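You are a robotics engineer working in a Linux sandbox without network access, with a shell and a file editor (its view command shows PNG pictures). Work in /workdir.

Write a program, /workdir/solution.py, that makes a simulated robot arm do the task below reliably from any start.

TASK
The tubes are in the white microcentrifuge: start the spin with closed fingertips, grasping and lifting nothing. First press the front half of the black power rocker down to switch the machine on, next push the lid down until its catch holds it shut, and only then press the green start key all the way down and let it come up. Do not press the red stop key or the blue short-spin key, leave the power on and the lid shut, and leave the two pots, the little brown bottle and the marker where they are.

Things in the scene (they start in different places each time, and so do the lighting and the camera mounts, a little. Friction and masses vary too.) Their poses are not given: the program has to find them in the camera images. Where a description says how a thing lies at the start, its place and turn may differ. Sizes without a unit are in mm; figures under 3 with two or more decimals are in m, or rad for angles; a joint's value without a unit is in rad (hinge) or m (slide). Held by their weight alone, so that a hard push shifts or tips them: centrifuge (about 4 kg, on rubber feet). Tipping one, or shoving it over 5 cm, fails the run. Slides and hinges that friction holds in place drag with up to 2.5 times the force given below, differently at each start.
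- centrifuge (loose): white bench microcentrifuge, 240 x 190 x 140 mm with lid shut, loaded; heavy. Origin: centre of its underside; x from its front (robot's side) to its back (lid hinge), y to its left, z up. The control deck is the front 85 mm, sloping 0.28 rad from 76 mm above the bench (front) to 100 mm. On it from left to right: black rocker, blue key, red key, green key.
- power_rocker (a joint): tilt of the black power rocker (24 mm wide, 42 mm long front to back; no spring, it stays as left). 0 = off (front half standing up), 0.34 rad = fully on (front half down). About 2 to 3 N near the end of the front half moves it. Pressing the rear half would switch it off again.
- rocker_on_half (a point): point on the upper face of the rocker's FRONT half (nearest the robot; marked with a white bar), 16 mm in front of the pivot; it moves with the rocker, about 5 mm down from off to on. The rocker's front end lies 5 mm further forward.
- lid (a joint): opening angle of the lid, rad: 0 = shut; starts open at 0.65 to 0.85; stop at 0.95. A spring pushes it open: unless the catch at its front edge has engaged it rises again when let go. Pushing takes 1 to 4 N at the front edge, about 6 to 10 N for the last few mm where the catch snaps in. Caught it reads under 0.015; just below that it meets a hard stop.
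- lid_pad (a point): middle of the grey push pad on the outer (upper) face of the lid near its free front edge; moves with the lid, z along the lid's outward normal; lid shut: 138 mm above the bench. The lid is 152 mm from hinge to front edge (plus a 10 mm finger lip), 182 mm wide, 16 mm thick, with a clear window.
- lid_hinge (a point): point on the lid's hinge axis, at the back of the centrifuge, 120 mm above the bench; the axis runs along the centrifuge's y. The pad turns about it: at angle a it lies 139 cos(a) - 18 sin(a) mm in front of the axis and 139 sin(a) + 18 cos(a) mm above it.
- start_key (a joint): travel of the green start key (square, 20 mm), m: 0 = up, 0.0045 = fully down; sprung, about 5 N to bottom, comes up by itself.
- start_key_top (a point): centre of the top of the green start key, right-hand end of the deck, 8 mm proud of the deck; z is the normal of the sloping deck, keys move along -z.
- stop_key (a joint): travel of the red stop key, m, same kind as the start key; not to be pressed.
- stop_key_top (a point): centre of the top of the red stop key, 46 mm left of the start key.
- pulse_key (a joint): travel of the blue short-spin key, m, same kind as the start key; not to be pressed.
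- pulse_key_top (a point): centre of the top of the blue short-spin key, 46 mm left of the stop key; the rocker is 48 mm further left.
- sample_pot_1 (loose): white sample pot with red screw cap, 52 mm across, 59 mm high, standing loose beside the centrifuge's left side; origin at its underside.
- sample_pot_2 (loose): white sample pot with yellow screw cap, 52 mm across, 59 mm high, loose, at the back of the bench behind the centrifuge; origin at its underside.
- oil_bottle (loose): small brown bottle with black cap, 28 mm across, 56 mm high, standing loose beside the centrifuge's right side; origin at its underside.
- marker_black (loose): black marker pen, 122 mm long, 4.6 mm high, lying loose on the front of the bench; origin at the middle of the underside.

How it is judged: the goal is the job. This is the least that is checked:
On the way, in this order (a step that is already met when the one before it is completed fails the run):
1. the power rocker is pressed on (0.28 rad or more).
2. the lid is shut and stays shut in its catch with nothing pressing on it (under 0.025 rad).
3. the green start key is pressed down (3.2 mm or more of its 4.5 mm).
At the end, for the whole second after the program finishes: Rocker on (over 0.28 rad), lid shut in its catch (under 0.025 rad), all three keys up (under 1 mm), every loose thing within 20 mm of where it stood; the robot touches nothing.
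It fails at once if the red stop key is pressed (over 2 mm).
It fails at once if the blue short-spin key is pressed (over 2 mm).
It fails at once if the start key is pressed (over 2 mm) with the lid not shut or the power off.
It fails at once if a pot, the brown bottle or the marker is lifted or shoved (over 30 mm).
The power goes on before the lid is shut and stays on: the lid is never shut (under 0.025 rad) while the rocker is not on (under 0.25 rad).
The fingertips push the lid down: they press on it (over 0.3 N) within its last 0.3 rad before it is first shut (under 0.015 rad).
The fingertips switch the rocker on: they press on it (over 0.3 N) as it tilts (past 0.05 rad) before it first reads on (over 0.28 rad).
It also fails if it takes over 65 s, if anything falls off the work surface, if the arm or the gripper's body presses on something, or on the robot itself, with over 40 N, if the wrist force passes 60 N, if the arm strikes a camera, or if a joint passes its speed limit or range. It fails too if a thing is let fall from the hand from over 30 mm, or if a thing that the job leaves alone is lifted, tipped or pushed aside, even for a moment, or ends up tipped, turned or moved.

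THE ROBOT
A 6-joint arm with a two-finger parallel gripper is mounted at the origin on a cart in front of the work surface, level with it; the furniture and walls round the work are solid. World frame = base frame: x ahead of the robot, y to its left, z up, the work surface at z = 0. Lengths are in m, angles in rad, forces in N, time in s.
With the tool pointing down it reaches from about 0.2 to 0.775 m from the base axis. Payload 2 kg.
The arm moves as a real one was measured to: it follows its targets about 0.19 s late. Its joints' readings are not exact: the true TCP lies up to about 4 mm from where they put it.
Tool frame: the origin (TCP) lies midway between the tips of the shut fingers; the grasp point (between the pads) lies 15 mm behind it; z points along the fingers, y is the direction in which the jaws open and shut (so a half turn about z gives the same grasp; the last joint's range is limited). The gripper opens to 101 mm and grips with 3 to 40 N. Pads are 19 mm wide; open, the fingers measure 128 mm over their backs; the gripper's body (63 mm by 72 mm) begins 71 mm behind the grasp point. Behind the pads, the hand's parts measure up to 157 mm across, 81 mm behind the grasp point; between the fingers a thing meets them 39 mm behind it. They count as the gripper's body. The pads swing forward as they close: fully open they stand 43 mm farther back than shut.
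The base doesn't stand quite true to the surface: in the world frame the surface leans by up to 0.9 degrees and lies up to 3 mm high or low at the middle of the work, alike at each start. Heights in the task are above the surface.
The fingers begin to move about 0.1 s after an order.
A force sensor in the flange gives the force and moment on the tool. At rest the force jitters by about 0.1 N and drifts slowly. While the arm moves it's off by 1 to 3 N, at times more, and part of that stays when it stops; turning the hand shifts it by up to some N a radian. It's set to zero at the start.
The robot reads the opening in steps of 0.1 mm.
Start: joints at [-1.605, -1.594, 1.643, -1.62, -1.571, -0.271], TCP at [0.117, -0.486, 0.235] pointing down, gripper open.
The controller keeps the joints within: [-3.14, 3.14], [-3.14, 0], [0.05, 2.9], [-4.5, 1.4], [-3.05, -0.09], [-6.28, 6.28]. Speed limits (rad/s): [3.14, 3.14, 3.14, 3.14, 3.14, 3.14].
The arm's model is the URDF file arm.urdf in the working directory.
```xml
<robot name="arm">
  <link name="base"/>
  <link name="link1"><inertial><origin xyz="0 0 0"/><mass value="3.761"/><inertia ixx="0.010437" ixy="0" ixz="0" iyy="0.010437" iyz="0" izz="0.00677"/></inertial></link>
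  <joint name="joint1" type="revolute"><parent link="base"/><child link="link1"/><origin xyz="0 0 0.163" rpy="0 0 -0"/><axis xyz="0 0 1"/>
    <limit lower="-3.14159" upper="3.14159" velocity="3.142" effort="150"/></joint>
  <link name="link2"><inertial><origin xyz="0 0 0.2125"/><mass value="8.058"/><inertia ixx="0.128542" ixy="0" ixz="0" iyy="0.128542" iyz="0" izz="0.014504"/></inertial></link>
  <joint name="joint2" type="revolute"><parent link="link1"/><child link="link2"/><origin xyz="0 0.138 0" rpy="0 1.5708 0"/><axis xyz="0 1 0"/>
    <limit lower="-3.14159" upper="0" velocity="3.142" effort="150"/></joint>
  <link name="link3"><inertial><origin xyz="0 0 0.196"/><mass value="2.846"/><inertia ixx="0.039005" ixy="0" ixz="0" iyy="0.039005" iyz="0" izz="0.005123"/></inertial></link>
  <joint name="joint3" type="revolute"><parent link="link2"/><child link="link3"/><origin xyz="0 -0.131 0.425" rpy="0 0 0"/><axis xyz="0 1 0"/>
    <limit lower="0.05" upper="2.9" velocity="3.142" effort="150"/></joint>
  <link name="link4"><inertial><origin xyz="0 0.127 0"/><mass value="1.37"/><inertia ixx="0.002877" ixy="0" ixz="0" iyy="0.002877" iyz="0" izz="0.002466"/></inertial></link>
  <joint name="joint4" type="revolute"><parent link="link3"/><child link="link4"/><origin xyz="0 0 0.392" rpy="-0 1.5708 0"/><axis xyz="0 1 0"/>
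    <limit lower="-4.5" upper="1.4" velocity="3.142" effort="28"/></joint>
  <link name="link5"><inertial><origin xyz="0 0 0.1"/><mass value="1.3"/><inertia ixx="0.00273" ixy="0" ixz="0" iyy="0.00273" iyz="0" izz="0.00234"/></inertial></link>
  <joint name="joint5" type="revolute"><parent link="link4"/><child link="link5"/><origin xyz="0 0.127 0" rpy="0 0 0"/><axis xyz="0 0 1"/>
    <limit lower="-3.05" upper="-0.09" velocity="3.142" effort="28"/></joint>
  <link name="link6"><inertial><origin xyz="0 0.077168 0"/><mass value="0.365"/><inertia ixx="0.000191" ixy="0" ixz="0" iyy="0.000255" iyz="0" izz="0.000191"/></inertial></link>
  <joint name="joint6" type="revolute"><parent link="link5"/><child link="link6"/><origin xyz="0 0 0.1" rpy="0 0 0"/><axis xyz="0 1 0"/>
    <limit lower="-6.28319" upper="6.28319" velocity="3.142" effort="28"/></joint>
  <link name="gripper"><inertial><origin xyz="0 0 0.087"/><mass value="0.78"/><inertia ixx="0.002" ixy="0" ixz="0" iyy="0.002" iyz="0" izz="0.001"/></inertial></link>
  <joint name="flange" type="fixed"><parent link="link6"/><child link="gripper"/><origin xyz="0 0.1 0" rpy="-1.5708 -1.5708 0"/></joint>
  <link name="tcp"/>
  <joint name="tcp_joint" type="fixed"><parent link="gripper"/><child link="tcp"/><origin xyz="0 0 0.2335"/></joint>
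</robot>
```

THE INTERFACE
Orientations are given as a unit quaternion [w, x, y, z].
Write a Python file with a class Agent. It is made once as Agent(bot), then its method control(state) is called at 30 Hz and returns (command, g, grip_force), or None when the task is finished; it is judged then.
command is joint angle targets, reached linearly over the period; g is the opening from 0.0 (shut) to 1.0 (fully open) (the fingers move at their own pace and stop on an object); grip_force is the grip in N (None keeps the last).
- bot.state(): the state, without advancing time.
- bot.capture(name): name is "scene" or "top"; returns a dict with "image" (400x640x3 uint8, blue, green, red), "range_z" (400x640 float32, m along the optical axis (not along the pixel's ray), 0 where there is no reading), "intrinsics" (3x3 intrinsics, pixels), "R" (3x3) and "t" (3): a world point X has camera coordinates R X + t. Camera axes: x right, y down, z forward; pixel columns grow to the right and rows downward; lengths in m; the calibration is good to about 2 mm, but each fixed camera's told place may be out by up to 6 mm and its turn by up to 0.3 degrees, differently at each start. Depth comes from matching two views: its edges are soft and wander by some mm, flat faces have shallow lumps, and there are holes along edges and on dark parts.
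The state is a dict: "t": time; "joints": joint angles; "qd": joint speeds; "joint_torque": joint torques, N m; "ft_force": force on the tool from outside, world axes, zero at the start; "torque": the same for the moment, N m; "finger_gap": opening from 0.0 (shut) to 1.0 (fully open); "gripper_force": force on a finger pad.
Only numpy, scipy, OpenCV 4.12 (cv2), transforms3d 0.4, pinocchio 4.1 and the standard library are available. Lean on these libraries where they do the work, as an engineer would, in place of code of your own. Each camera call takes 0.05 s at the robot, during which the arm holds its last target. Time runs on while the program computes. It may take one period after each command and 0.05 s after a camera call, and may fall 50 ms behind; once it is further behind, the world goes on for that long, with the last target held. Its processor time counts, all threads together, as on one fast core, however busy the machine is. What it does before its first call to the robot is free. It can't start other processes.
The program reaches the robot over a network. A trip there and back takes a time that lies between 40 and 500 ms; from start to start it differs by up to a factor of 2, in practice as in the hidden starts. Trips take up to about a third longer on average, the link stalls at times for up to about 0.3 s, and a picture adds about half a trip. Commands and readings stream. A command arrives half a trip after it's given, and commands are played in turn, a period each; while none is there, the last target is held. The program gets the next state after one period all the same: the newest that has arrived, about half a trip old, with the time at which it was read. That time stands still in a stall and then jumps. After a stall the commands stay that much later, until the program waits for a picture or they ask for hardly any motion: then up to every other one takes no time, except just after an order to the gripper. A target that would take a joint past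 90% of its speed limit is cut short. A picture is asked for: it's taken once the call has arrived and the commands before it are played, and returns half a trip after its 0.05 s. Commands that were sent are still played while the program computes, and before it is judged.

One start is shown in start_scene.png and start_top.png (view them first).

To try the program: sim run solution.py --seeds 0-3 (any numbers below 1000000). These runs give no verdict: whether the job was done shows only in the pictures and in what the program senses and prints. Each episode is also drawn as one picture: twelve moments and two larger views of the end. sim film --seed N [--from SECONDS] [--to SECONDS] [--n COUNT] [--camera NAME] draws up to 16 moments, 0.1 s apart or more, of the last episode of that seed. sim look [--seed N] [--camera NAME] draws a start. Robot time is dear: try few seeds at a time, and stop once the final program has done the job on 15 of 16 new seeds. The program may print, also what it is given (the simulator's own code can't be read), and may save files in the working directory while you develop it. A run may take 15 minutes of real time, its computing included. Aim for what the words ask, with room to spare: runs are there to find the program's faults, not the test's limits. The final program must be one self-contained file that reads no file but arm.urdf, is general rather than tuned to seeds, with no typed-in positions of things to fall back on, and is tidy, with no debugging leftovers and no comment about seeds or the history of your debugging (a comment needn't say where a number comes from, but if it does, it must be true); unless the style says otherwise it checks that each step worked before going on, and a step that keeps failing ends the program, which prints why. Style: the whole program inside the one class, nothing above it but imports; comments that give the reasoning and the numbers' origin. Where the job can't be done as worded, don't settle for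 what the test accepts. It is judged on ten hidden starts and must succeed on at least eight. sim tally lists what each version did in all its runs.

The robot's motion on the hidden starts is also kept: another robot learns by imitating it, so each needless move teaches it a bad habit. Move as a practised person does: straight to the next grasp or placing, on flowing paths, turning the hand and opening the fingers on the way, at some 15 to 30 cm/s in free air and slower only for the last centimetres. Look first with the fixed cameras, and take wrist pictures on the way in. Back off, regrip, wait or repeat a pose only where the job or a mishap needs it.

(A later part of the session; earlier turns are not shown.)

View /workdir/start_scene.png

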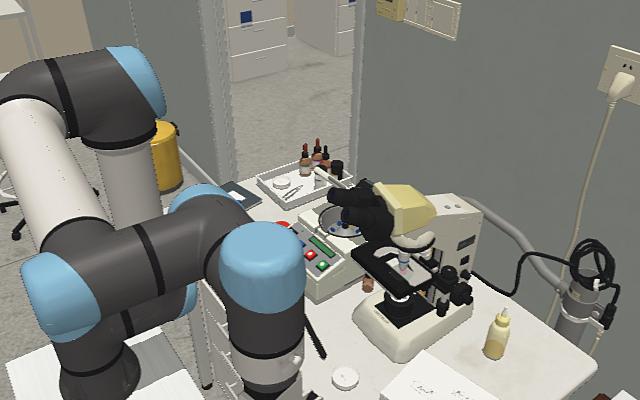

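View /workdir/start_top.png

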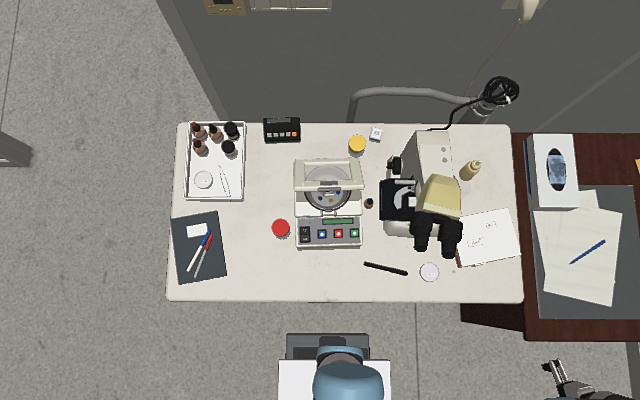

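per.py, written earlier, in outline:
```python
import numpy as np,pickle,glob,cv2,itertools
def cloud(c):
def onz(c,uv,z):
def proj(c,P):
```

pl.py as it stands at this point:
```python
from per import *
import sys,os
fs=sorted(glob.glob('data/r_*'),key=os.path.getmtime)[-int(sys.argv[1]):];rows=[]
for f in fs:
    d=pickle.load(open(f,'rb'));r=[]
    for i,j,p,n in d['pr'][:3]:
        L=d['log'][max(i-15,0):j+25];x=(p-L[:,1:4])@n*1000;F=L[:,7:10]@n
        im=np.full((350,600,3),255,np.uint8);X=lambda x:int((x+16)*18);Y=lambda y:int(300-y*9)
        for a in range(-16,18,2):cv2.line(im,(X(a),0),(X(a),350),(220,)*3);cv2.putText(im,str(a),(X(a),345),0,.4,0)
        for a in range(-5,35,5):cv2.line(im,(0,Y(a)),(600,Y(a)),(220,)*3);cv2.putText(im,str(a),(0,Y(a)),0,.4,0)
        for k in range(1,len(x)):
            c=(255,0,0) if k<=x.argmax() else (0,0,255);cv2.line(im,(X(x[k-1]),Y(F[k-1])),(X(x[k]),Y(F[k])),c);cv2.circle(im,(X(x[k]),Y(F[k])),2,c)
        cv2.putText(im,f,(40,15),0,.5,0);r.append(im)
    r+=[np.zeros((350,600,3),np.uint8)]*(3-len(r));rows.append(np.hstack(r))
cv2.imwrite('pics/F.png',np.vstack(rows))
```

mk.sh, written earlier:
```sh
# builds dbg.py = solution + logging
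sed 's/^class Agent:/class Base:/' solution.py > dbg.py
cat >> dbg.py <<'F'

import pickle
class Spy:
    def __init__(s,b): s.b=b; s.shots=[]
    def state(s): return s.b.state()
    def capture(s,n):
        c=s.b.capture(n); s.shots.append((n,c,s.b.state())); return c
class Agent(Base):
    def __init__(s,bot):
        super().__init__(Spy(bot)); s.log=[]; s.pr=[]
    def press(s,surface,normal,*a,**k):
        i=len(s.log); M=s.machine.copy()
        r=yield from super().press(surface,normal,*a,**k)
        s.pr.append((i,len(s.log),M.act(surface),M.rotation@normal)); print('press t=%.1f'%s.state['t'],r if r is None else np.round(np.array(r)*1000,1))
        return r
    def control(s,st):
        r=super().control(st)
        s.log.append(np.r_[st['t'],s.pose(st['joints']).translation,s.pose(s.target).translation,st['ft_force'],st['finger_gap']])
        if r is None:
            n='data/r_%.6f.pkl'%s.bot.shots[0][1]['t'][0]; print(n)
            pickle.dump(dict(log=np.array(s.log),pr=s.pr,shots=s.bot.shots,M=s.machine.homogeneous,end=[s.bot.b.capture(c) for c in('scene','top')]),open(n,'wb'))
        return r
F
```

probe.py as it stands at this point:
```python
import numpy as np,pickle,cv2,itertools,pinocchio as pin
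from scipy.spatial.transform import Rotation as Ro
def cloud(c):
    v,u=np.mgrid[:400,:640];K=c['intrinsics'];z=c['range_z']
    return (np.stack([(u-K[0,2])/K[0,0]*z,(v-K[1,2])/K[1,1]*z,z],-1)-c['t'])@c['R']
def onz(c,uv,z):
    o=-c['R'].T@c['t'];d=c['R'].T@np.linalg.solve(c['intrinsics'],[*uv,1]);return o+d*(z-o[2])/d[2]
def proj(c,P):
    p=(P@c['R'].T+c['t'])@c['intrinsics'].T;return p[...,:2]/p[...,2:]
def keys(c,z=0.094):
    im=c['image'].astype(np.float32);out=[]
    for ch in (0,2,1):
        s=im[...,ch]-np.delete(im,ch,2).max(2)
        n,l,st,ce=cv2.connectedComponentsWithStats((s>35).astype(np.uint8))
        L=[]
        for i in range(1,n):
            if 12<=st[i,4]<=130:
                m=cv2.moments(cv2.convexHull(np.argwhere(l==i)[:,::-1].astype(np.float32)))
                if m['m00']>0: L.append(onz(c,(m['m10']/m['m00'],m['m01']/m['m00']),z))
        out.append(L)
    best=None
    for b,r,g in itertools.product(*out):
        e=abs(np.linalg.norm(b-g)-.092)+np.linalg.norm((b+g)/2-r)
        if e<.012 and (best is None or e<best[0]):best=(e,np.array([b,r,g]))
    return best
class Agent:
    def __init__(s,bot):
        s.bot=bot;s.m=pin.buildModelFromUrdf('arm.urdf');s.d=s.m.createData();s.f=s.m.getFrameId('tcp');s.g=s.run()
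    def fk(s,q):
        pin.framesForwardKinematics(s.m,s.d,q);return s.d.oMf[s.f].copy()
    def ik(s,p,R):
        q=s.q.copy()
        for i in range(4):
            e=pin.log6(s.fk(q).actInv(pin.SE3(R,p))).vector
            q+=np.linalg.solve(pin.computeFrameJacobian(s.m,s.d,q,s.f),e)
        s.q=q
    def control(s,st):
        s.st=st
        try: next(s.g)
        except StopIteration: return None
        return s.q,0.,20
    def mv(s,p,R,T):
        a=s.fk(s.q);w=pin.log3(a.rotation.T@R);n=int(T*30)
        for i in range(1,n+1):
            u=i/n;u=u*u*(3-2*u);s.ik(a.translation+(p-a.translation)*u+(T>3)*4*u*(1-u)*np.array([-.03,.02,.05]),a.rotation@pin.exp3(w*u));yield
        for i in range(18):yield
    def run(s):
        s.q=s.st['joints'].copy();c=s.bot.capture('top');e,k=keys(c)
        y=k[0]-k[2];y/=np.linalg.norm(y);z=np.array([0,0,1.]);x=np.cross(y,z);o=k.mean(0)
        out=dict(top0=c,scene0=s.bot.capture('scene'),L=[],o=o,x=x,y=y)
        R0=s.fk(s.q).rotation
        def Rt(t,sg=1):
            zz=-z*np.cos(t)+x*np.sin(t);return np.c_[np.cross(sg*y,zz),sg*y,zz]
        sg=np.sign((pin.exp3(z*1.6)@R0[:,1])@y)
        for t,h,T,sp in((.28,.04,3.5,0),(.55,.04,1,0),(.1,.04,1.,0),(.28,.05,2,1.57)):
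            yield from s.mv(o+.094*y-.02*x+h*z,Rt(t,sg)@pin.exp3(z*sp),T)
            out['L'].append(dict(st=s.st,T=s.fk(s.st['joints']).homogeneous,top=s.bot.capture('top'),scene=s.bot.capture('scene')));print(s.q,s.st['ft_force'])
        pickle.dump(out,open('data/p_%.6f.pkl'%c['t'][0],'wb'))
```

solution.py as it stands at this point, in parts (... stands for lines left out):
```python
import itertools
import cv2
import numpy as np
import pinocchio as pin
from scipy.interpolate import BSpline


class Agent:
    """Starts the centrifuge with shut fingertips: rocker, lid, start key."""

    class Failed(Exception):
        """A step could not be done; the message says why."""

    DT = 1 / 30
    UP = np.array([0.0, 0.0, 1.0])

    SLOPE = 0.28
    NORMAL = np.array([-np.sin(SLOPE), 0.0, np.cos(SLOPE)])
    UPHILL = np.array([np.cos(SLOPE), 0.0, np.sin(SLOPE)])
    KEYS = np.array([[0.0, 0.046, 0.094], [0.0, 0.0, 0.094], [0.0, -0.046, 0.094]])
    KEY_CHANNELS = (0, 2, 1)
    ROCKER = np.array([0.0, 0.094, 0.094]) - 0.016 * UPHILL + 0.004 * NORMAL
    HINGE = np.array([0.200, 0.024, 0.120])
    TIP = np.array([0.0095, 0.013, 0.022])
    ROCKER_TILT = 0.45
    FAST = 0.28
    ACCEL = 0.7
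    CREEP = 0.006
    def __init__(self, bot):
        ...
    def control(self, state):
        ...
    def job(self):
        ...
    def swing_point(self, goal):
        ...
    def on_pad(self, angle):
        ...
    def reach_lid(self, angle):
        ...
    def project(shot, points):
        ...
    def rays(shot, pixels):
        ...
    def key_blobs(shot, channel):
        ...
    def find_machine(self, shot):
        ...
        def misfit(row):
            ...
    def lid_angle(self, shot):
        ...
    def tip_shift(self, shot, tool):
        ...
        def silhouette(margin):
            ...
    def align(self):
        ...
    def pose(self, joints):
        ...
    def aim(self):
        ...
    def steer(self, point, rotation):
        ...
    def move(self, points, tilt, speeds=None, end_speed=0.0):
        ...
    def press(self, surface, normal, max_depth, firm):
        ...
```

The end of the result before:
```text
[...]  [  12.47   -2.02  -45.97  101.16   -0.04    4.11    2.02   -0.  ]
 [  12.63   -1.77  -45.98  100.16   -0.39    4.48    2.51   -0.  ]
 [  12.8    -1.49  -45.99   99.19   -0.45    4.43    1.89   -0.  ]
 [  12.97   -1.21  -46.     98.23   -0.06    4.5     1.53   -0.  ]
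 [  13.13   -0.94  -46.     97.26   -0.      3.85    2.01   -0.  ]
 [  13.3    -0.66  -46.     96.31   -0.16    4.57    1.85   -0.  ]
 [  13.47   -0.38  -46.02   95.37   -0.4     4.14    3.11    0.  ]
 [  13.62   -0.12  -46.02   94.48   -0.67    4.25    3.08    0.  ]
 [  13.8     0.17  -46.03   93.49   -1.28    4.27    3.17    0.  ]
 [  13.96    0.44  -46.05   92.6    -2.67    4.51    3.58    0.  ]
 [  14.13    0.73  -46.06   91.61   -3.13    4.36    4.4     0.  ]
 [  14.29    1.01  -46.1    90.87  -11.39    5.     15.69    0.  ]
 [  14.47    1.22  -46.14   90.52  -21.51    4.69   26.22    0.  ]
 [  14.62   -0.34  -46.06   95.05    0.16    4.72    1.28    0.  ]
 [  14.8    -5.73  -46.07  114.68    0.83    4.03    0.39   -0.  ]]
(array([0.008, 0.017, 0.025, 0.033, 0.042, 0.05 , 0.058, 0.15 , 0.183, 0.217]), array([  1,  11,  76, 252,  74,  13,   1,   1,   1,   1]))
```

```bash
cd /workdir; cat > solution.py <<'E'
import itertools

import cv2
import numpy as np
import pinocchio as pin
from scipy.interpolate import BSpline


class Agent:
    """Starts the centrifuge with shut fingertips: rocker, lid, start key.

    The top camera finds the machine by its row of coloured keys. Camera and arm errors can
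    add up to over a centimetre, so above the rocker one scene picture compares the fingertips
    with the keys directly. Heights are then settled by touch: each part is pushed to its stop.
    """

    class Failed(Exception):
        """A step could not be done; the message says why."""

    DT = 1 / 30
    TRIES = 3
    UP = np.array([0.0, 0.0, 1.0])

    # Machine frame: origin on the bench under the red key, x to the back, y to the left, z up.
    SLOPE = 0.28
    NORMAL = np.array([-np.sin(SLOPE), 0.0, np.cos(SLOPE)])
    UPHILL = np.array([np.cos(SLOPE), 0.0, np.sin(SLOPE)])
    # Tops of the blue, red and green keys. Top pictures put the row 34 mm behind the front,
    # where the deck is 86 mm high; the keys stand 8 mm proud.
    KEYS = np.array([[0.0, 0.046, 0.094], [0.0, 0.0, 0.094], [0.0, -0.046, 0.094]])
    KEY_CHANNELS = (0, 2, 1)
    KEY_TRAVEL = 0.0045
    # The TCP with the rocker held fully on: 16 mm in front of the pivot, which is in line with
    # the keys. The height, and the travel of the rocker's front end, were measured by touch.
    ROCKER_DOWN = np.array([-0.016, 0.094, 0.088])
    ROCKER_TRAVEL = 0.0065
    # Middle of the lid's hinge; x and y were measured in top pictures.
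    HINGE = np.array([0.200, 0.024, 0.120])

    # The shut fingertips are a black block, 19 x 26 mm: its half sizes, and the length of it
    # that is matched in the picture.
    TIP = np.array([0.0095, 0.013, 0.022])
    # The deck's slope plus half the rocker's swing: the tips then bear on the rocker's front
    # end all the way, even when they are some mm too far back.
    ROCKER_TILT = SLOPE + 0.17

    FAST = 0.28
    ACCEL = 0.7
    # Against a stop the force grows by about 20 N/mm and the arm answers about 0.3 s late,
    # so a stop is met at a creep; FEEL is slow enough even if a stop comes unannounced.
    CREEP = 0.0025
    FEEL = 0.007
    PUSH = 0.02

    def __init__(self, bot):
        self.bot = bot
        self.model = pin.buildModelFromUrdf("arm.urdf")
        self.data = self.model.createData()
        self.tcp = self.model.getFrameId("tcp")
        self.state = None
        self.target = None
        self.seen = None  # the machine frame as the top camera has it
        self.machine = None  # the same, corrected to agree with the arm's joint readings
        self.steps = self.job()

    def control(self, state):
        self.state = state
        try:
            next(self.steps)
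        except StopIteration:
            return None
        except self.Failed as why:
            print(f"Stopped: {why}.")
            return None
        return self.target, 0.0, 20.0

    # ---- The job: generators that yield once per control period ----

    def job(self):
        self.target = np.array(self.state["joints"])
        angle = self.survey()
        yield from self.switch_on()
        for attempt in range(self.TRIES):
            yield from self.shut_lid(angle, firm=9.0 + 7.0 * attempt)
            yield from self.go_to_start_key()
            # The lid is free now, and the top camera sees it past the hand.
            angle = self.survey()
            if angle < 0.15:
                break
        else:
            raise self.Failed("the lid does not stay in its catch")
        yield from self.press_start_key()
        print("Done: power on, lid caught, start key pressed and released.")

    def switch_on(self):
        # 40 mm up, the black tips and the black rocker are still apart in the scene picture.
        hover = self.ROCKER_DOWN + 0.040 * self.UP
        near = self.ROCKER_DOWN + (self.ROCKER_TRAVEL + 0.008) * self.UP
        way = [self.swing_point(hover), hover + 0.06 * self.NORMAL, hover]
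        highest = -np.inf
        for attempt in range(self.TRIES):
            yield from self.move(way, self.ROCKER_TILT)
            yield from range(3)  # the lagging arm all but comes to rest for the picture
            if not any(self.align() for _ in range(self.TRIES)):
                print("Tips or keys not seen from the side; going by the top camera.")
            yield from self.move([near + 0.01 * self.UP, near], self.ROCKER_TILT,
                                 end_speed=self.FEEL)
            touch, stop = yield from self.press(self.ROCKER_DOWN, self.UP, 12.0 + 4.0 * attempt,
                                                travel=self.ROCKER_TRAVEL)
            # It is on if it gave way by nearly its whole travel, over all tries, and then stopped.
            level = self.machine.translation[2]
            highest = max(highest, level + touch)
            if stop is not None and highest - (level + stop) > 0.83 * self.ROCKER_TRAVEL:
                self.machine.translation = self.machine.translation + stop * self.UP
                return
            way = [hover]
        yield from self.move(way, self.ROCKER_TILT)
        raise self.Failed("the power rocker was not felt to tip over")

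    def shut_lid(self, angle, firm):
        """Rises in front of the lid, passes over its edge and takes the pad down its arc."""
        here = self.aim()
        # The arc begins 0.08 rad early, for error in the angle, and ends just above the catch.
        arc = [self.on_pad(a) for a in np.linspace(angle + 0.08, 0.08, 8)]
        above = arc[0] + 0.045 * self.UP
        rise = np.array([here[0], (here[1] + above[1]) / 2, above[2]])
        yield from self.move([here + 0.04 * self.NORMAL, rise, above] + arc, self.SLOPE,
                             speeds=[self.FAST] * 3 + [0.08] * 2 + [0.13] * 6, end_speed=self.PUSH)
        chord = arc[-1] - self.on_pad(0.0)
        _, stop = yield from self.press(self.on_pad(0.0), chord / np.linalg.norm(chord), firm)
        if stop is not None:
            self.machine.translation = self.machine.translation + stop * self.UP

    def go_to_start_key(self):
        key = self.KEYS[2]
        yield from self.move([self.aim() + 0.035 * self.UP, key + 0.075 * self.NORMAL,
                              key + 0.006 * self.NORMAL], self.SLOPE)

    def press_start_key(self):
        key = self.KEYS[2]
        clear = key + 0.05 * self.NORMAL
        for _ in range(self.TRIES):
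            touch, stop = yield from self.press(key - self.KEY_TRAVEL * self.NORMAL,
                                                self.NORMAL, 8.0)
            yield from self.move([clear], self.SLOPE)
            # A key's spring is felt before its stop; the bare deck would be 3.5 mm lower.
            if stop is not None and stop > -0.003 and touch - stop > 0.001:
                return
            self.align()
            yield from self.move([key + 0.006 * self.NORMAL], self.SLOPE)
        raise self.Failed("the start key was not felt to go down")

    def swing_point(self, goal):
        """Bends the first move round the base, short of the tall things standing on the bench."""
        start, end = self.machine.act(self.aim()), self.machine.act(goal)
        middle = (start + end) / 2
        middle[:2] *= 0.30 / np.linalg.norm(middle[:2])
        middle[2] = start[2]
        return self.machine.actInv(middle)

    def on_pad(self, angle):
        """The TCP when the lowest edge of the tilted tips is on the middle of the lid's pad."""
        c, s = np.cos(angle), np.sin(angle)
        pad = self.HINGE + [0.018 * s - 0.139 * c, 0.0, 0.139 * s + 0.018 * c]
        return pad + self.TIP[0] * self.UPHILL

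    # ---- Seeing ----

    @staticmethod
    def project(shot, points):
        p = (points @ shot["R"].T + shot["t"]) @ shot["intrinsics"].T
        return p[..., :2] / p[..., 2:]

    @staticmethod
    def rays(shot, pixels):
        """The camera's place, and each pixel's ray per metre of depth, in the world."""
        pixels = np.c_[pixels, np.ones(len(pixels))]
        return -shot["R"].T @ shot["t"], pixels @ np.linalg.inv(shot["intrinsics"]).T @ shot["R"]

    @staticmethod
    def key_blobs(shot, channel):
        """Centres of the key-sized patches (about 7 pixels square) in which one colour leads."""
        image = shot["image"].astype(np.int16)
        own = image[..., channel]
        lead = own - np.maximum(image[..., channel - 1], image[..., channel - 2])
        mask = ((lead > 18) & (5 * lead > own)).astype(np.uint8)
        centres = []
        for outline in cv2.findContours(mask, cv2.RETR_EXTERNAL, cv2.CHAIN_APPROX_SIMPLE)[0]:
            m = cv2.moments(cv2.convexHull(outline))  # the hull takes in the key's white dot
            if 18 < m["m00"] < 110:
                centres.append([m["m10"] / m["m00"], m["m01"] / m["m00"]])
        return np.reshape(centres, (-1, 2))

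    def survey(self):
        """Returns the lid's angle from a top picture; the first time, finds the machine too."""
        for _ in range(self.TRIES):
            shot = self.bot.capture("top")
            if self.seen is not None or self.find_machine(shot):
                angle = self.lid_angle(shot)
                if angle is not None:
                    return angle
        raise self.Failed("the top camera does not show the centrifuge's keys and lid")

    def find_machine(self, shot):
        """Looks for blue, red and green patches in a row, 46 mm apart."""
        found = []
        for channel in self.KEY_CHANNELS:
            eye, rays = self.rays(shot, self.key_blobs(shot, channel))
            found.append(eye + rays * (self.KEYS[1, 2] - eye[2]) / rays[:, 2:])

        def misfit(row):
            blue, red, green = row
            return (abs(np.linalg.norm(blue - green) - 0.092)
                    + np.linalg.norm((blue + green) / 2 - red))

        row = min(itertools.product(*found), key=misfit, default=None)
        if row is None or misfit(row) > 0.008:
            return False
        left = row[0] - row[2]
        turn = pin.exp3(self.UP * np.arctan2(-left[0], left[1]))
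        self.seen = pin.SE3(turn, np.mean(row, axis=0) - self.KEYS[1])
        self.machine = self.seen.copy()
        return True

    def lid_angle(self, shot):
        v, u = 2 * np.array(np.nonzero(shot["range_z"][::2, ::2]))
        eye, rays = self.rays(shot, np.c_[u, v])
        world = eye + rays * shot["range_z"][v, u, None]
        x, y, z = ((world - self.seen.translation) @ self.seen.rotation - self.HINGE).T
        # The lid covers this strip at any angle.
        lid = (abs(y) < 0.075) & (x < -0.03) & (x > -0.07) & (z > -0.02) & (z < 0.16)
        bench = (np.hypot(x + 0.05, y) < 0.2) & (abs(world[:, 2]) < 0.025)
        if min(lid.sum(), bench.sum()) < 50:
            return None
        # Depth can be a centimetre off throughout, so heights count from the bench round about.
        x, z = x[lid], z[lid] - np.median(world[bench, 2])
        # The lid's outer face runs 16 mm from the hinge axis.
        return np.median(np.arctan2(z, -x) - np.arcsin(0.016 / np.hypot(x, z)))

    def tip_shift(self, shot, tool):
        """Pixels by which the fingertips appear beside where the joints put them, or None."""
        zoom, half, search = 4, 25, 8  # 8 pixels are 20 mm: camera and arm errors together
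        corner = np.round(self.project(shot, tool.translation)) - half
        patch = cv2.getRectSubPix(shot["image"], (2 * half + 1,) * 2, tuple(corner + half))
        patch = cv2.resize(patch.max(axis=2).astype(np.float32), None, fx=zoom, fy=zoom)
        # +1 where as black as the fingers, which are the darkest thing here; -1 where lighter.
        dark = np.clip((np.percentile(patch, 3) + 30 - patch) / 20, -1, 1).astype(np.float32)

        def silhouette(margin):
            # A margin widens the block but shortens its back, where the fingers carry on.
            x, y = self.TIP[:2] + margin
            ends = (margin, 2 * margin - self.TIP[2])
            box = np.array(list(itertools.product((-x, x), (-y, y), ends)))
            pixels = self.project(shot, box @ tool.rotation.T + tool.translation)
            pixels = np.round((pixels - corner + 0.5) * zoom - 0.5).astype(np.int32)
            return cv2.fillConvexPoly(np.zeros_like(dark), cv2.convexHull(pixels), 1.0)

        inside = silhouette(0.0)
        edge = search * zoom
        template = (inside - silhouette(0.005) * (1 - inside))[edge:-edge, edge:-edge]
        score = cv2.matchTemplate(dark, template, cv2.TM_CCORR) / np.abs(template).sum()
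        _, best, _, where = cv2.minMaxLoc(score)
        return np.array(where) / zoom - search if best > 0.5 else None

    def align(self):
        """Corrects the machine's place from one scene picture of both the tips and the keys."""
        shot = self.bot.capture("scene")
        tip = self.tip_shift(shot, self.pose(self.bot.state()["joints"]))
        shifts = []
        for key, channel in zip(self.KEYS, self.KEY_CHANNELS):
            # From the side a key's flank shows too, which lowers the patch's centre.
            expected = self.project(shot, self.machine.act(key - 0.002 * self.NORMAL))
            offsets = self.key_blobs(shot, channel) - expected
            shifts.extend(offsets[np.linalg.norm(offsets, axis=1) < 10])
        if tip is None or not shifts:
            return False
        # This camera's own error shifts tips and keys alike and drops out of their difference.
        # The picture fixes two directions; weighted least squares shares them among x, y and z,
        # of which z is the best known beforehand.
        middle = self.machine.act(self.KEYS[1])
        jac = (self.project(shot, middle + 1e-3 * np.eye(3)) - self.project(shot, middle)).T / 1e-3
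        prior = np.diag([0.005, 0.005, 0.002]) ** 2
        gain = prior @ jac.T @ np.linalg.inv(jac @ prior @ jac.T + 0.4 ** 2 * np.eye(2))
        correction = gain @ (np.median(shifts, axis=0) - tip)
        self.machine.translation = self.machine.translation + correction
        return True

    # ---- Moving: points are in the machine frame ----

    def pose(self, joints):
        pin.framesForwardKinematics(self.model, self.data, np.asarray(joints))
        return self.data.oMf[self.tcp].copy()

    def aim(self):
        """Where the TCP was last told to be."""
        return self.machine.actInv(self.pose(self.target).translation)

    def steer(self, point, rotation):
        """Sets the joint targets by Newton steps from the last ones."""
        goal = pin.SE3(rotation, self.machine.act(point))
        for _ in range(3):
            error = pin.log6(self.pose(self.target).actInv(goal)).vector
            jac = pin.computeFrameJacobian(self.model, self.data, self.target, self.tcp)
            self.target = self.target + np.linalg.solve(jac, error)

    def move(self, points, tilt, speeds=None, end_speed=0.0):
        """Follows the spline shaped by the points to the last of them. On the way the hand
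        turns square to the machine, its fingers pointing `tilt` backwards of straight down."""
        speeds = speeds or [self.FAST] * len(points)
        nodes = np.c_[[self.aim()] + points, speeds[:1] + speeds]
        degree = min(3, len(points))
        knots = np.r_[[0] * degree, np.linspace(0, 1, len(nodes) - degree + 1), [1] * degree]
        curve = BSpline(knots, nodes, degree)(np.linspace(0, 1, 1000))
        path, limit = curve[:, :3], curve[:, 3]
        ds = np.linalg.norm(np.diff(path, axis=0), axis=1)
        s = np.r_[0, np.cumsum(ds)]
        # Squared speed, limited by acceleration in bends, in speeding up and in braking.
        bend = np.linalg.norm(np.gradient(np.gradient(path, s, axis=0), s, axis=0), axis=1)
        v2 = np.minimum(limit ** 2, self.ACCEL / (bend + 1e-6))
        v2[0], v2[-1] = 0.0, end_speed ** 2
        ramp = 2 * self.ACCEL * s
        v2 = np.minimum.accumulate(v2 - ramp) + ramp
        v2 = np.minimum.accumulate((v2 + ramp)[::-1])[::-1] - ramp
        speed = np.sqrt(np.maximum(v2, 0))
        times = np.r_[0, np.cumsum(2 * ds / (speed[1:] + speed[:-1]))]

        first = self.pose(self.target).rotation
        last = self.machine.rotation @ pin.rpy.rpyToMatrix(np.pi, -tilt, 0.0)
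        turn = pin.log3(first.T @ last)
        for u in np.linspace(0, 1, int(np.ceil(times[-1] / self.DT)) + 1)[1:]:
            point = np.array([np.interp(u * times[-1], times, axis) for axis in path.T])
            self.steer(point, first @ pin.exp3(turn * u * u * (3 - 2 * u)))
            yield

    def press(self, bottom, normal, firm, travel=None):
        """Pushes along -normal until a stop answers with `firm` newtons.

        The stop is expected at `bottom` or, while heights are still unsure, `travel` below the
        first touch. Returns the heights over `bottom` of the touch and of the stop (None if
        there was none where it should be).
        """
        point, rotation = self.aim(), self.pose(self.target).rotation
        axis = self.machine.rotation @ normal
        free, touch, stamp = [], None, None
        while True:
            if self.state["t"] == stamp:  # the link has stalled: don't push on blind
                yield
                continue
            stamp = self.state["t"]
            tip = self.machine.actInv(self.pose(self.state["joints"]).translation)
            height, ordered = (tip - bottom) @ normal, (point - bottom) @ normal

            # The sensor's zero wanders as the arm moves, so it is taken from the readings
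            # before the touch. A touch is 1.3 N that lasts for 2 mm.
            reading = self.state["ft_force"] @ axis
            force = reading - min(np.median(free), np.median(free[-8:])) if free else 0.0
            if touch is None or (force < 1.3 and (was_free or touch - height < 0.002)):
                free.append(reading)
                touch = height
            was_free = touch == height

            # The lid's catch resists as firmly as a stop, but 5 mm higher up.
            if force > firm and (travel or height < 0.0025):
                return touch, height
            if force > 35.0 or ordered < (-0.010 if travel else -0.006):
                return touch, None

            expected = touch - travel if travel else 0.0
            speed = np.clip(6 * (ordered - expected), self.CREEP, self.FEEL if travel else self.PUSH)
            point = point - normal * speed * self.DT
            self.steer(point, rotation)
            yield
E
sed -i 's/free, touch, stamp = \[\], None, None/free, was_free, touch, stamp = [], True, None, None/; s/if touch is None or (force < 1.3 and (was_free or touch - height < 0.002)):/if force < 1.3 and (was_free or touch - height < 0.002):/' solution.py
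python3 - <<'E'
s=open('mk.sh').read()
s=s.replace("r if r is None else np.round(np.array(r)*1000,1))","np.round(np.array(r,float)*1000,1))")
s=s.replace("    def control(s,st):","""    def lid_angle(s,c):
        a=super().lid_angle(c); print('lid',a); return a
    def align(s):
        p=s.machine.translation.copy(); r=super().align(); print('align',r,((s.machine.translation-p)*1e3).round(1)); return r
    def control(s,st):""")
open('mk.sh','w').write(s)
E
cat > off.py <<'E'
from per import *
from solution import Agent
for f in sorted(glob.glob('data/c_*')):
    d=pickle.load(open(f,'rb'));a=Agent(None);print([(a.find_machine(c),round(float(a.lid_angle(c)),3)) for c in d['top']])
for f in sorted(glob.glob('data/r_*')):
    d=pickle.load(open(f,'rb'));a=Agent(None);a.find_machine(d['shots'][0][1]);print([a.lid_angle(c) for n,c,_ in d['shots'] if n=='top'])
E
python3 off.py && sh mk.sh && sim run dbg.py --seeds 2-5; python3 pl.py 4
```

View /workdir/pics/F.png

```text
[(True, 0.811), (True, 0.822), (True, 0.812)]
[(True, 0.641), (True, 0.66), (True, 0.642)]
[(True, 0.669), (True, 0.678), (True, 0.681)]
[(True, 0.627), (True, 0.631), (True, 0.635)]
[(True, 0.733), (True, 0.731), (True, 0.749)]
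[(True, 0.739), (True, 0.728), (True, 0.73)]
[(True, 0.714), (True, 0.713), (True, 0.7)]
[(True, 0.645), (True, 0.636), (True, 0.635)]
[np.float64(0.6687894575421369), np.float64(-0.06533097904455375)]
[np.float64(0.738930258091563), np.float64(-0.07307596300764976)]
seed 2: ran (16.96 s)
  peaks (forces smoothed over 0.04 s; joint_speed as a share of its limit): {'wrist_N': 28.9, 'joint_speed': 0.36}
  printed:
    lid 0.7141708063320009
    align True [-7.7 -8.8 -2.4]
    press t=8.1 [ 4.2 -3.3]
    press t=12.4 [10.2  0. ]
    lid -0.10192025623401958
    press t=14.6 [6.7 1.4]
    Done: power on, lid caught, start key pressed and released.
    data/r_0.077875.pkl
seed 3: ran (15.87 s)
  peaks (forces smoothed over 0.04 s; joint_speed as a share of its limit): {'wrist_N': 35.86, 'joint_speed': 0.36}
  printed:
    lid 0.6270279830802596
    align True [-2.6 -3.5 -0.8]
    press t=7.2 [ 4.9 -2.6]
    press t=11.6 [ 8.6 -1.1]
    lid -0.07405623474124612
    press t=13.7 [7.1 1.9]
    Done: power on, lid caught, start key pressed and released.
    data/r_0.067272.pkl
seed 4: ran (16.17 s)
  peaks (forces smoothed over 0.04 s; joint_speed as a share of its limit): {'wrist_N': 27.55, 'joint_speed': 0.36}
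  printed:
    lid 0.733062000524761
    align True [  2.9 -10.1  -1.3]
    press t=7.3 [ 5.2 -2.2]
    press t=11.8 [ 9.5 -0.9]
    lid -0.06876009456446441
    press t=13.9 [6.4 1.5]
    Done: power on, lid caught, start key pressed and released.
    data/r_0.068886.pkl
seed 5: ran (16.47 s)
  peaks (forces smoothed over 0.04 s; joint_speed as a share of its limit): {'wrist_N': 21.35, 'joint_speed': 0.39}
  printed:
    lid 0.6446546359720731
    align True [-1.2 -8.3 -1.6]
    press t=7.6 [ 5.8 -1.8]
    press t=11.0 [7.6 2.2]
    lid -0.06669393756273423
    press t=14.2 [ 2.8 -1.9]
    Done: power on, lid caught, start key pressed and released.
    data/r_0.079147.pkl
seed 2 drawn, picture: /workdir/pics/film_15_2.png
seed 3 drawn, picture: /workdir/pics/film_15_3.png
seed 4 drawn, picture: /workdir/pics/film_15_4.png
seed 5 drawn, picture: /workdir/pics/film_15_5.png
4 run
```

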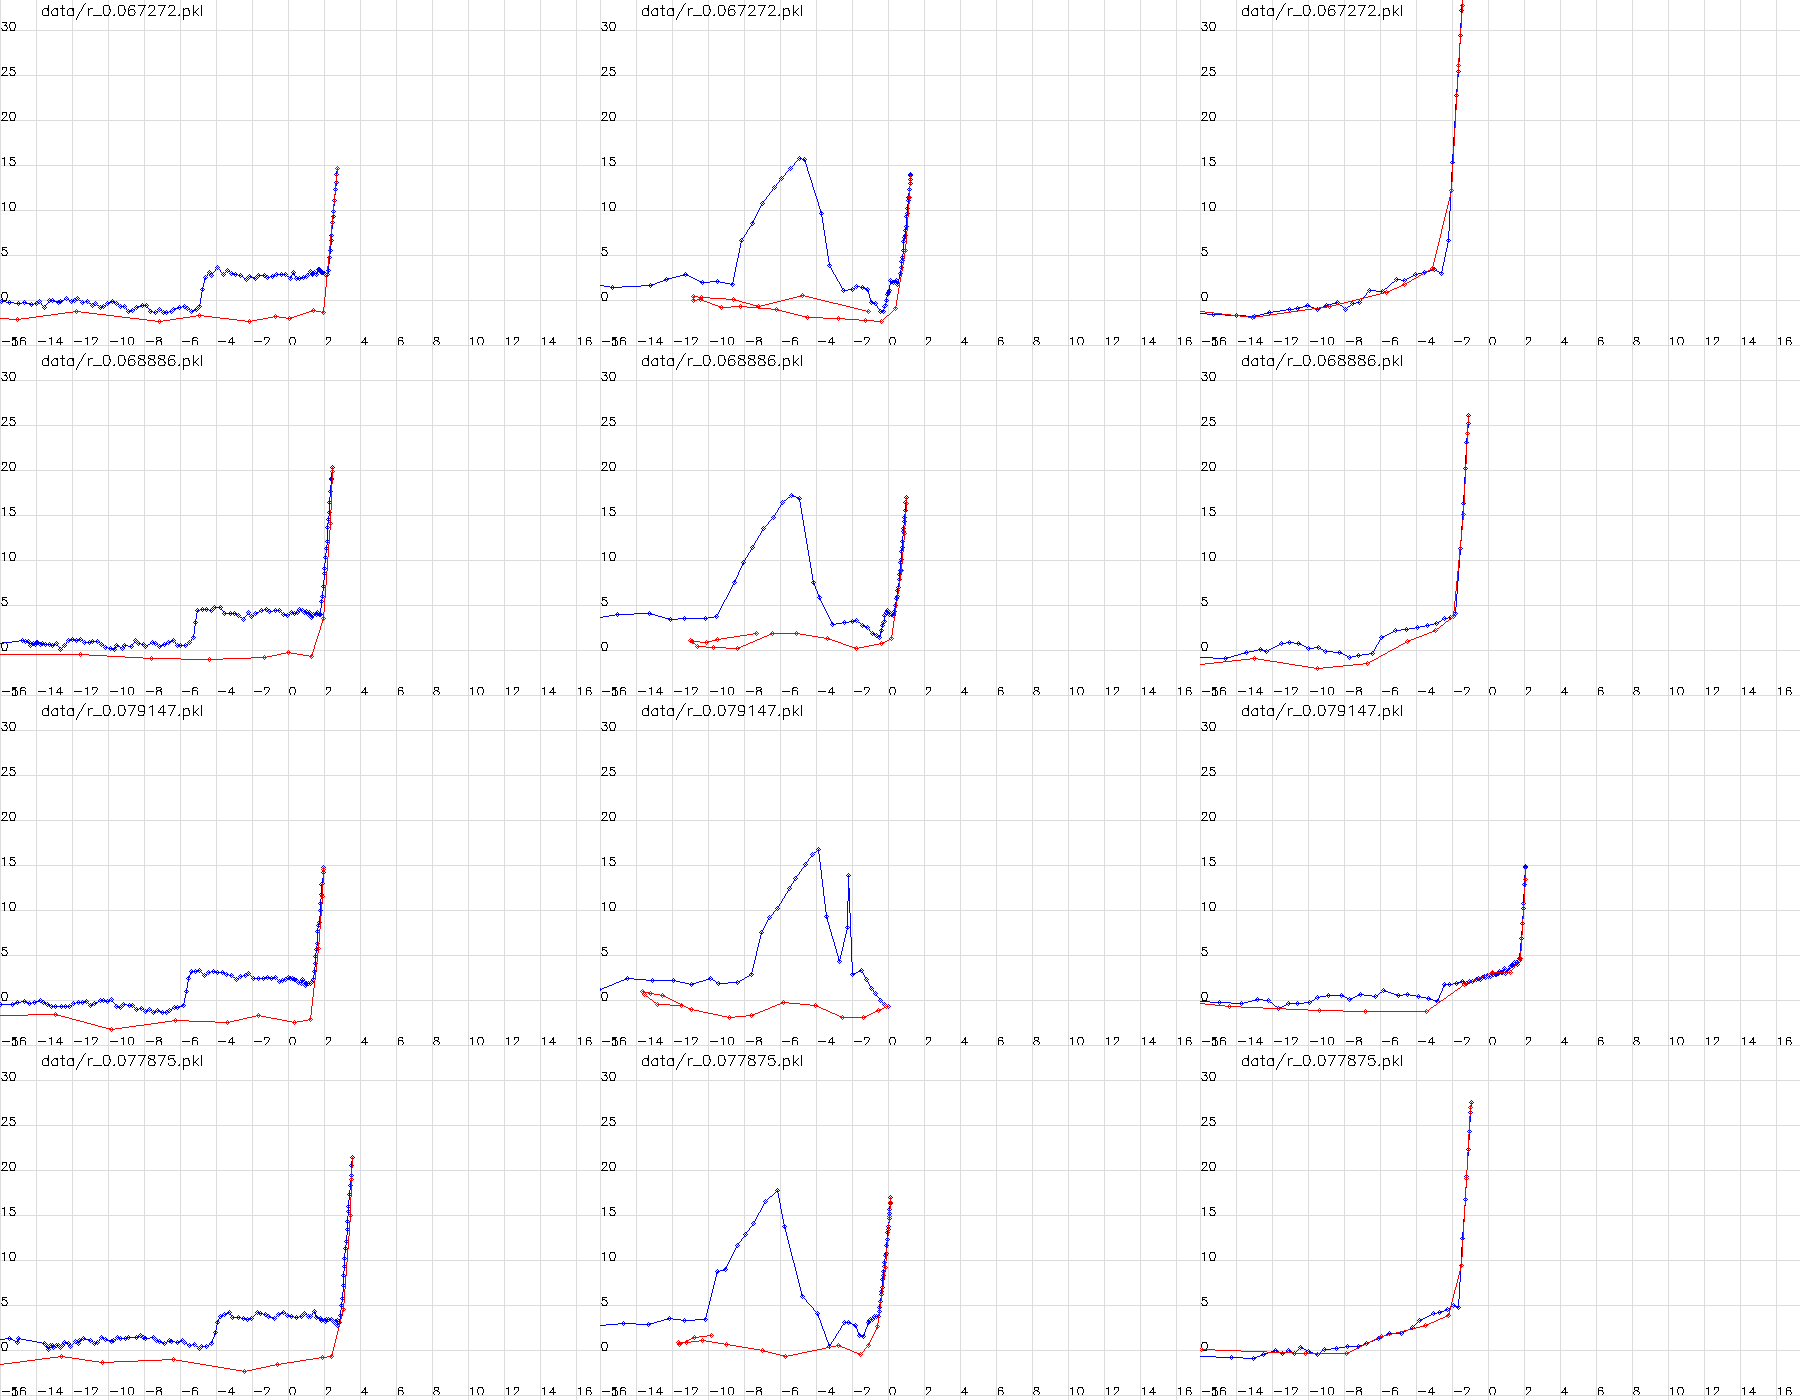

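```bash
cd /workdir; cat > ov.py <<'E'
from per import *
from solution import Agent
import sys,os
fs=sorted(glob.glob('data/r_*'),key=os.path.getmtime)[-int(sys.argv[1]):];cols=[]
Z=int(1900/len(fs)/44)
def crop(c,p,polys=(),pts=()):
    u,v=np.round(p).astype(int);im=cv2.resize(c['image'][v-22:v+22,u-22:u+22],None,fx=Z,fy=Z,interpolation=cv2.INTER_CUBIC)
    im=((im/255.)**.7*255).astype(np.uint8)
    f=lambda q:((q-[u-22,v-22]+.5)*Z).astype(np.int32)
    for q in polys:cv2.polylines(im,[cv2.convexHull(f(q))],True,(0,255,255))
    for q in pts:cv2.circle(im,tuple(f(q)),2,(255,0,255),-1)
    return im
B=np.array(list(itertools.product((-.0095,.0095),(-.013,.013),(0,-.022))))
for f in fs:
    d=pickle.load(open(f,'rb'));a=Agent(None);a.find_machine(d['shots'][0][1])
    _,c,st=[s for s in d['shots'] if s[0]=='scene'][0];T=a.pose(st['joints']);s=a.tip_shift(c,T);print(f,s,abs(st['qd']).max().round(3),a.seen.translation)
    box=lambda T:B@T.rotation.T+T.translation
    r=[crop(c,proj(c,T.translation),[proj(c,box(T))+(s if s is not None else 0)],[proj(c,T.translation)])]
    _,c2,st=[s for s in d['shots'] if s[0]=='top'][-1];T=a.pose(st['joints']);off=a.seen.translation-d['M'][:3,3]
    r.append(crop(c2,proj(c2,T.translation+off),[proj(c2,box(T)+off)]))
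    p=proj(c,a.seen.act(np.array([0,.094,.094])))
    r+=[crop(c,p),crop(d['end'][0],p)]
    cols.append(np.vstack(r))
cv2.imwrite('pics/O.png',np.hstack(cols))
E
python3 ov.py 6
```

View /workdir/pics/O.png

```text
data/r_0.070036.pkl [-1.   -4.25] 0.1 [0.4319 0.1567 0.    ]
data/r_0.065198.pkl [ 0. -3.] 0.129 [0.4527 0.0738 0.    ]
data/r_0.067272.pkl [-1.   -1.25] 0.095 [0.4718 0.0278 0.    ]
data/r_0.068886.pkl [-3.25 -2.  ] 0.134 [0.4583 0.013  0.    ]
data/r_0.079147.pkl [-1.25 -1.5 ] 0.109 [0.4593 0.1133 0.    ]
data/r_0.077875.pkl [-2.5  -3.25] 0.073 [0.4918 0.1218 0.    ]
```

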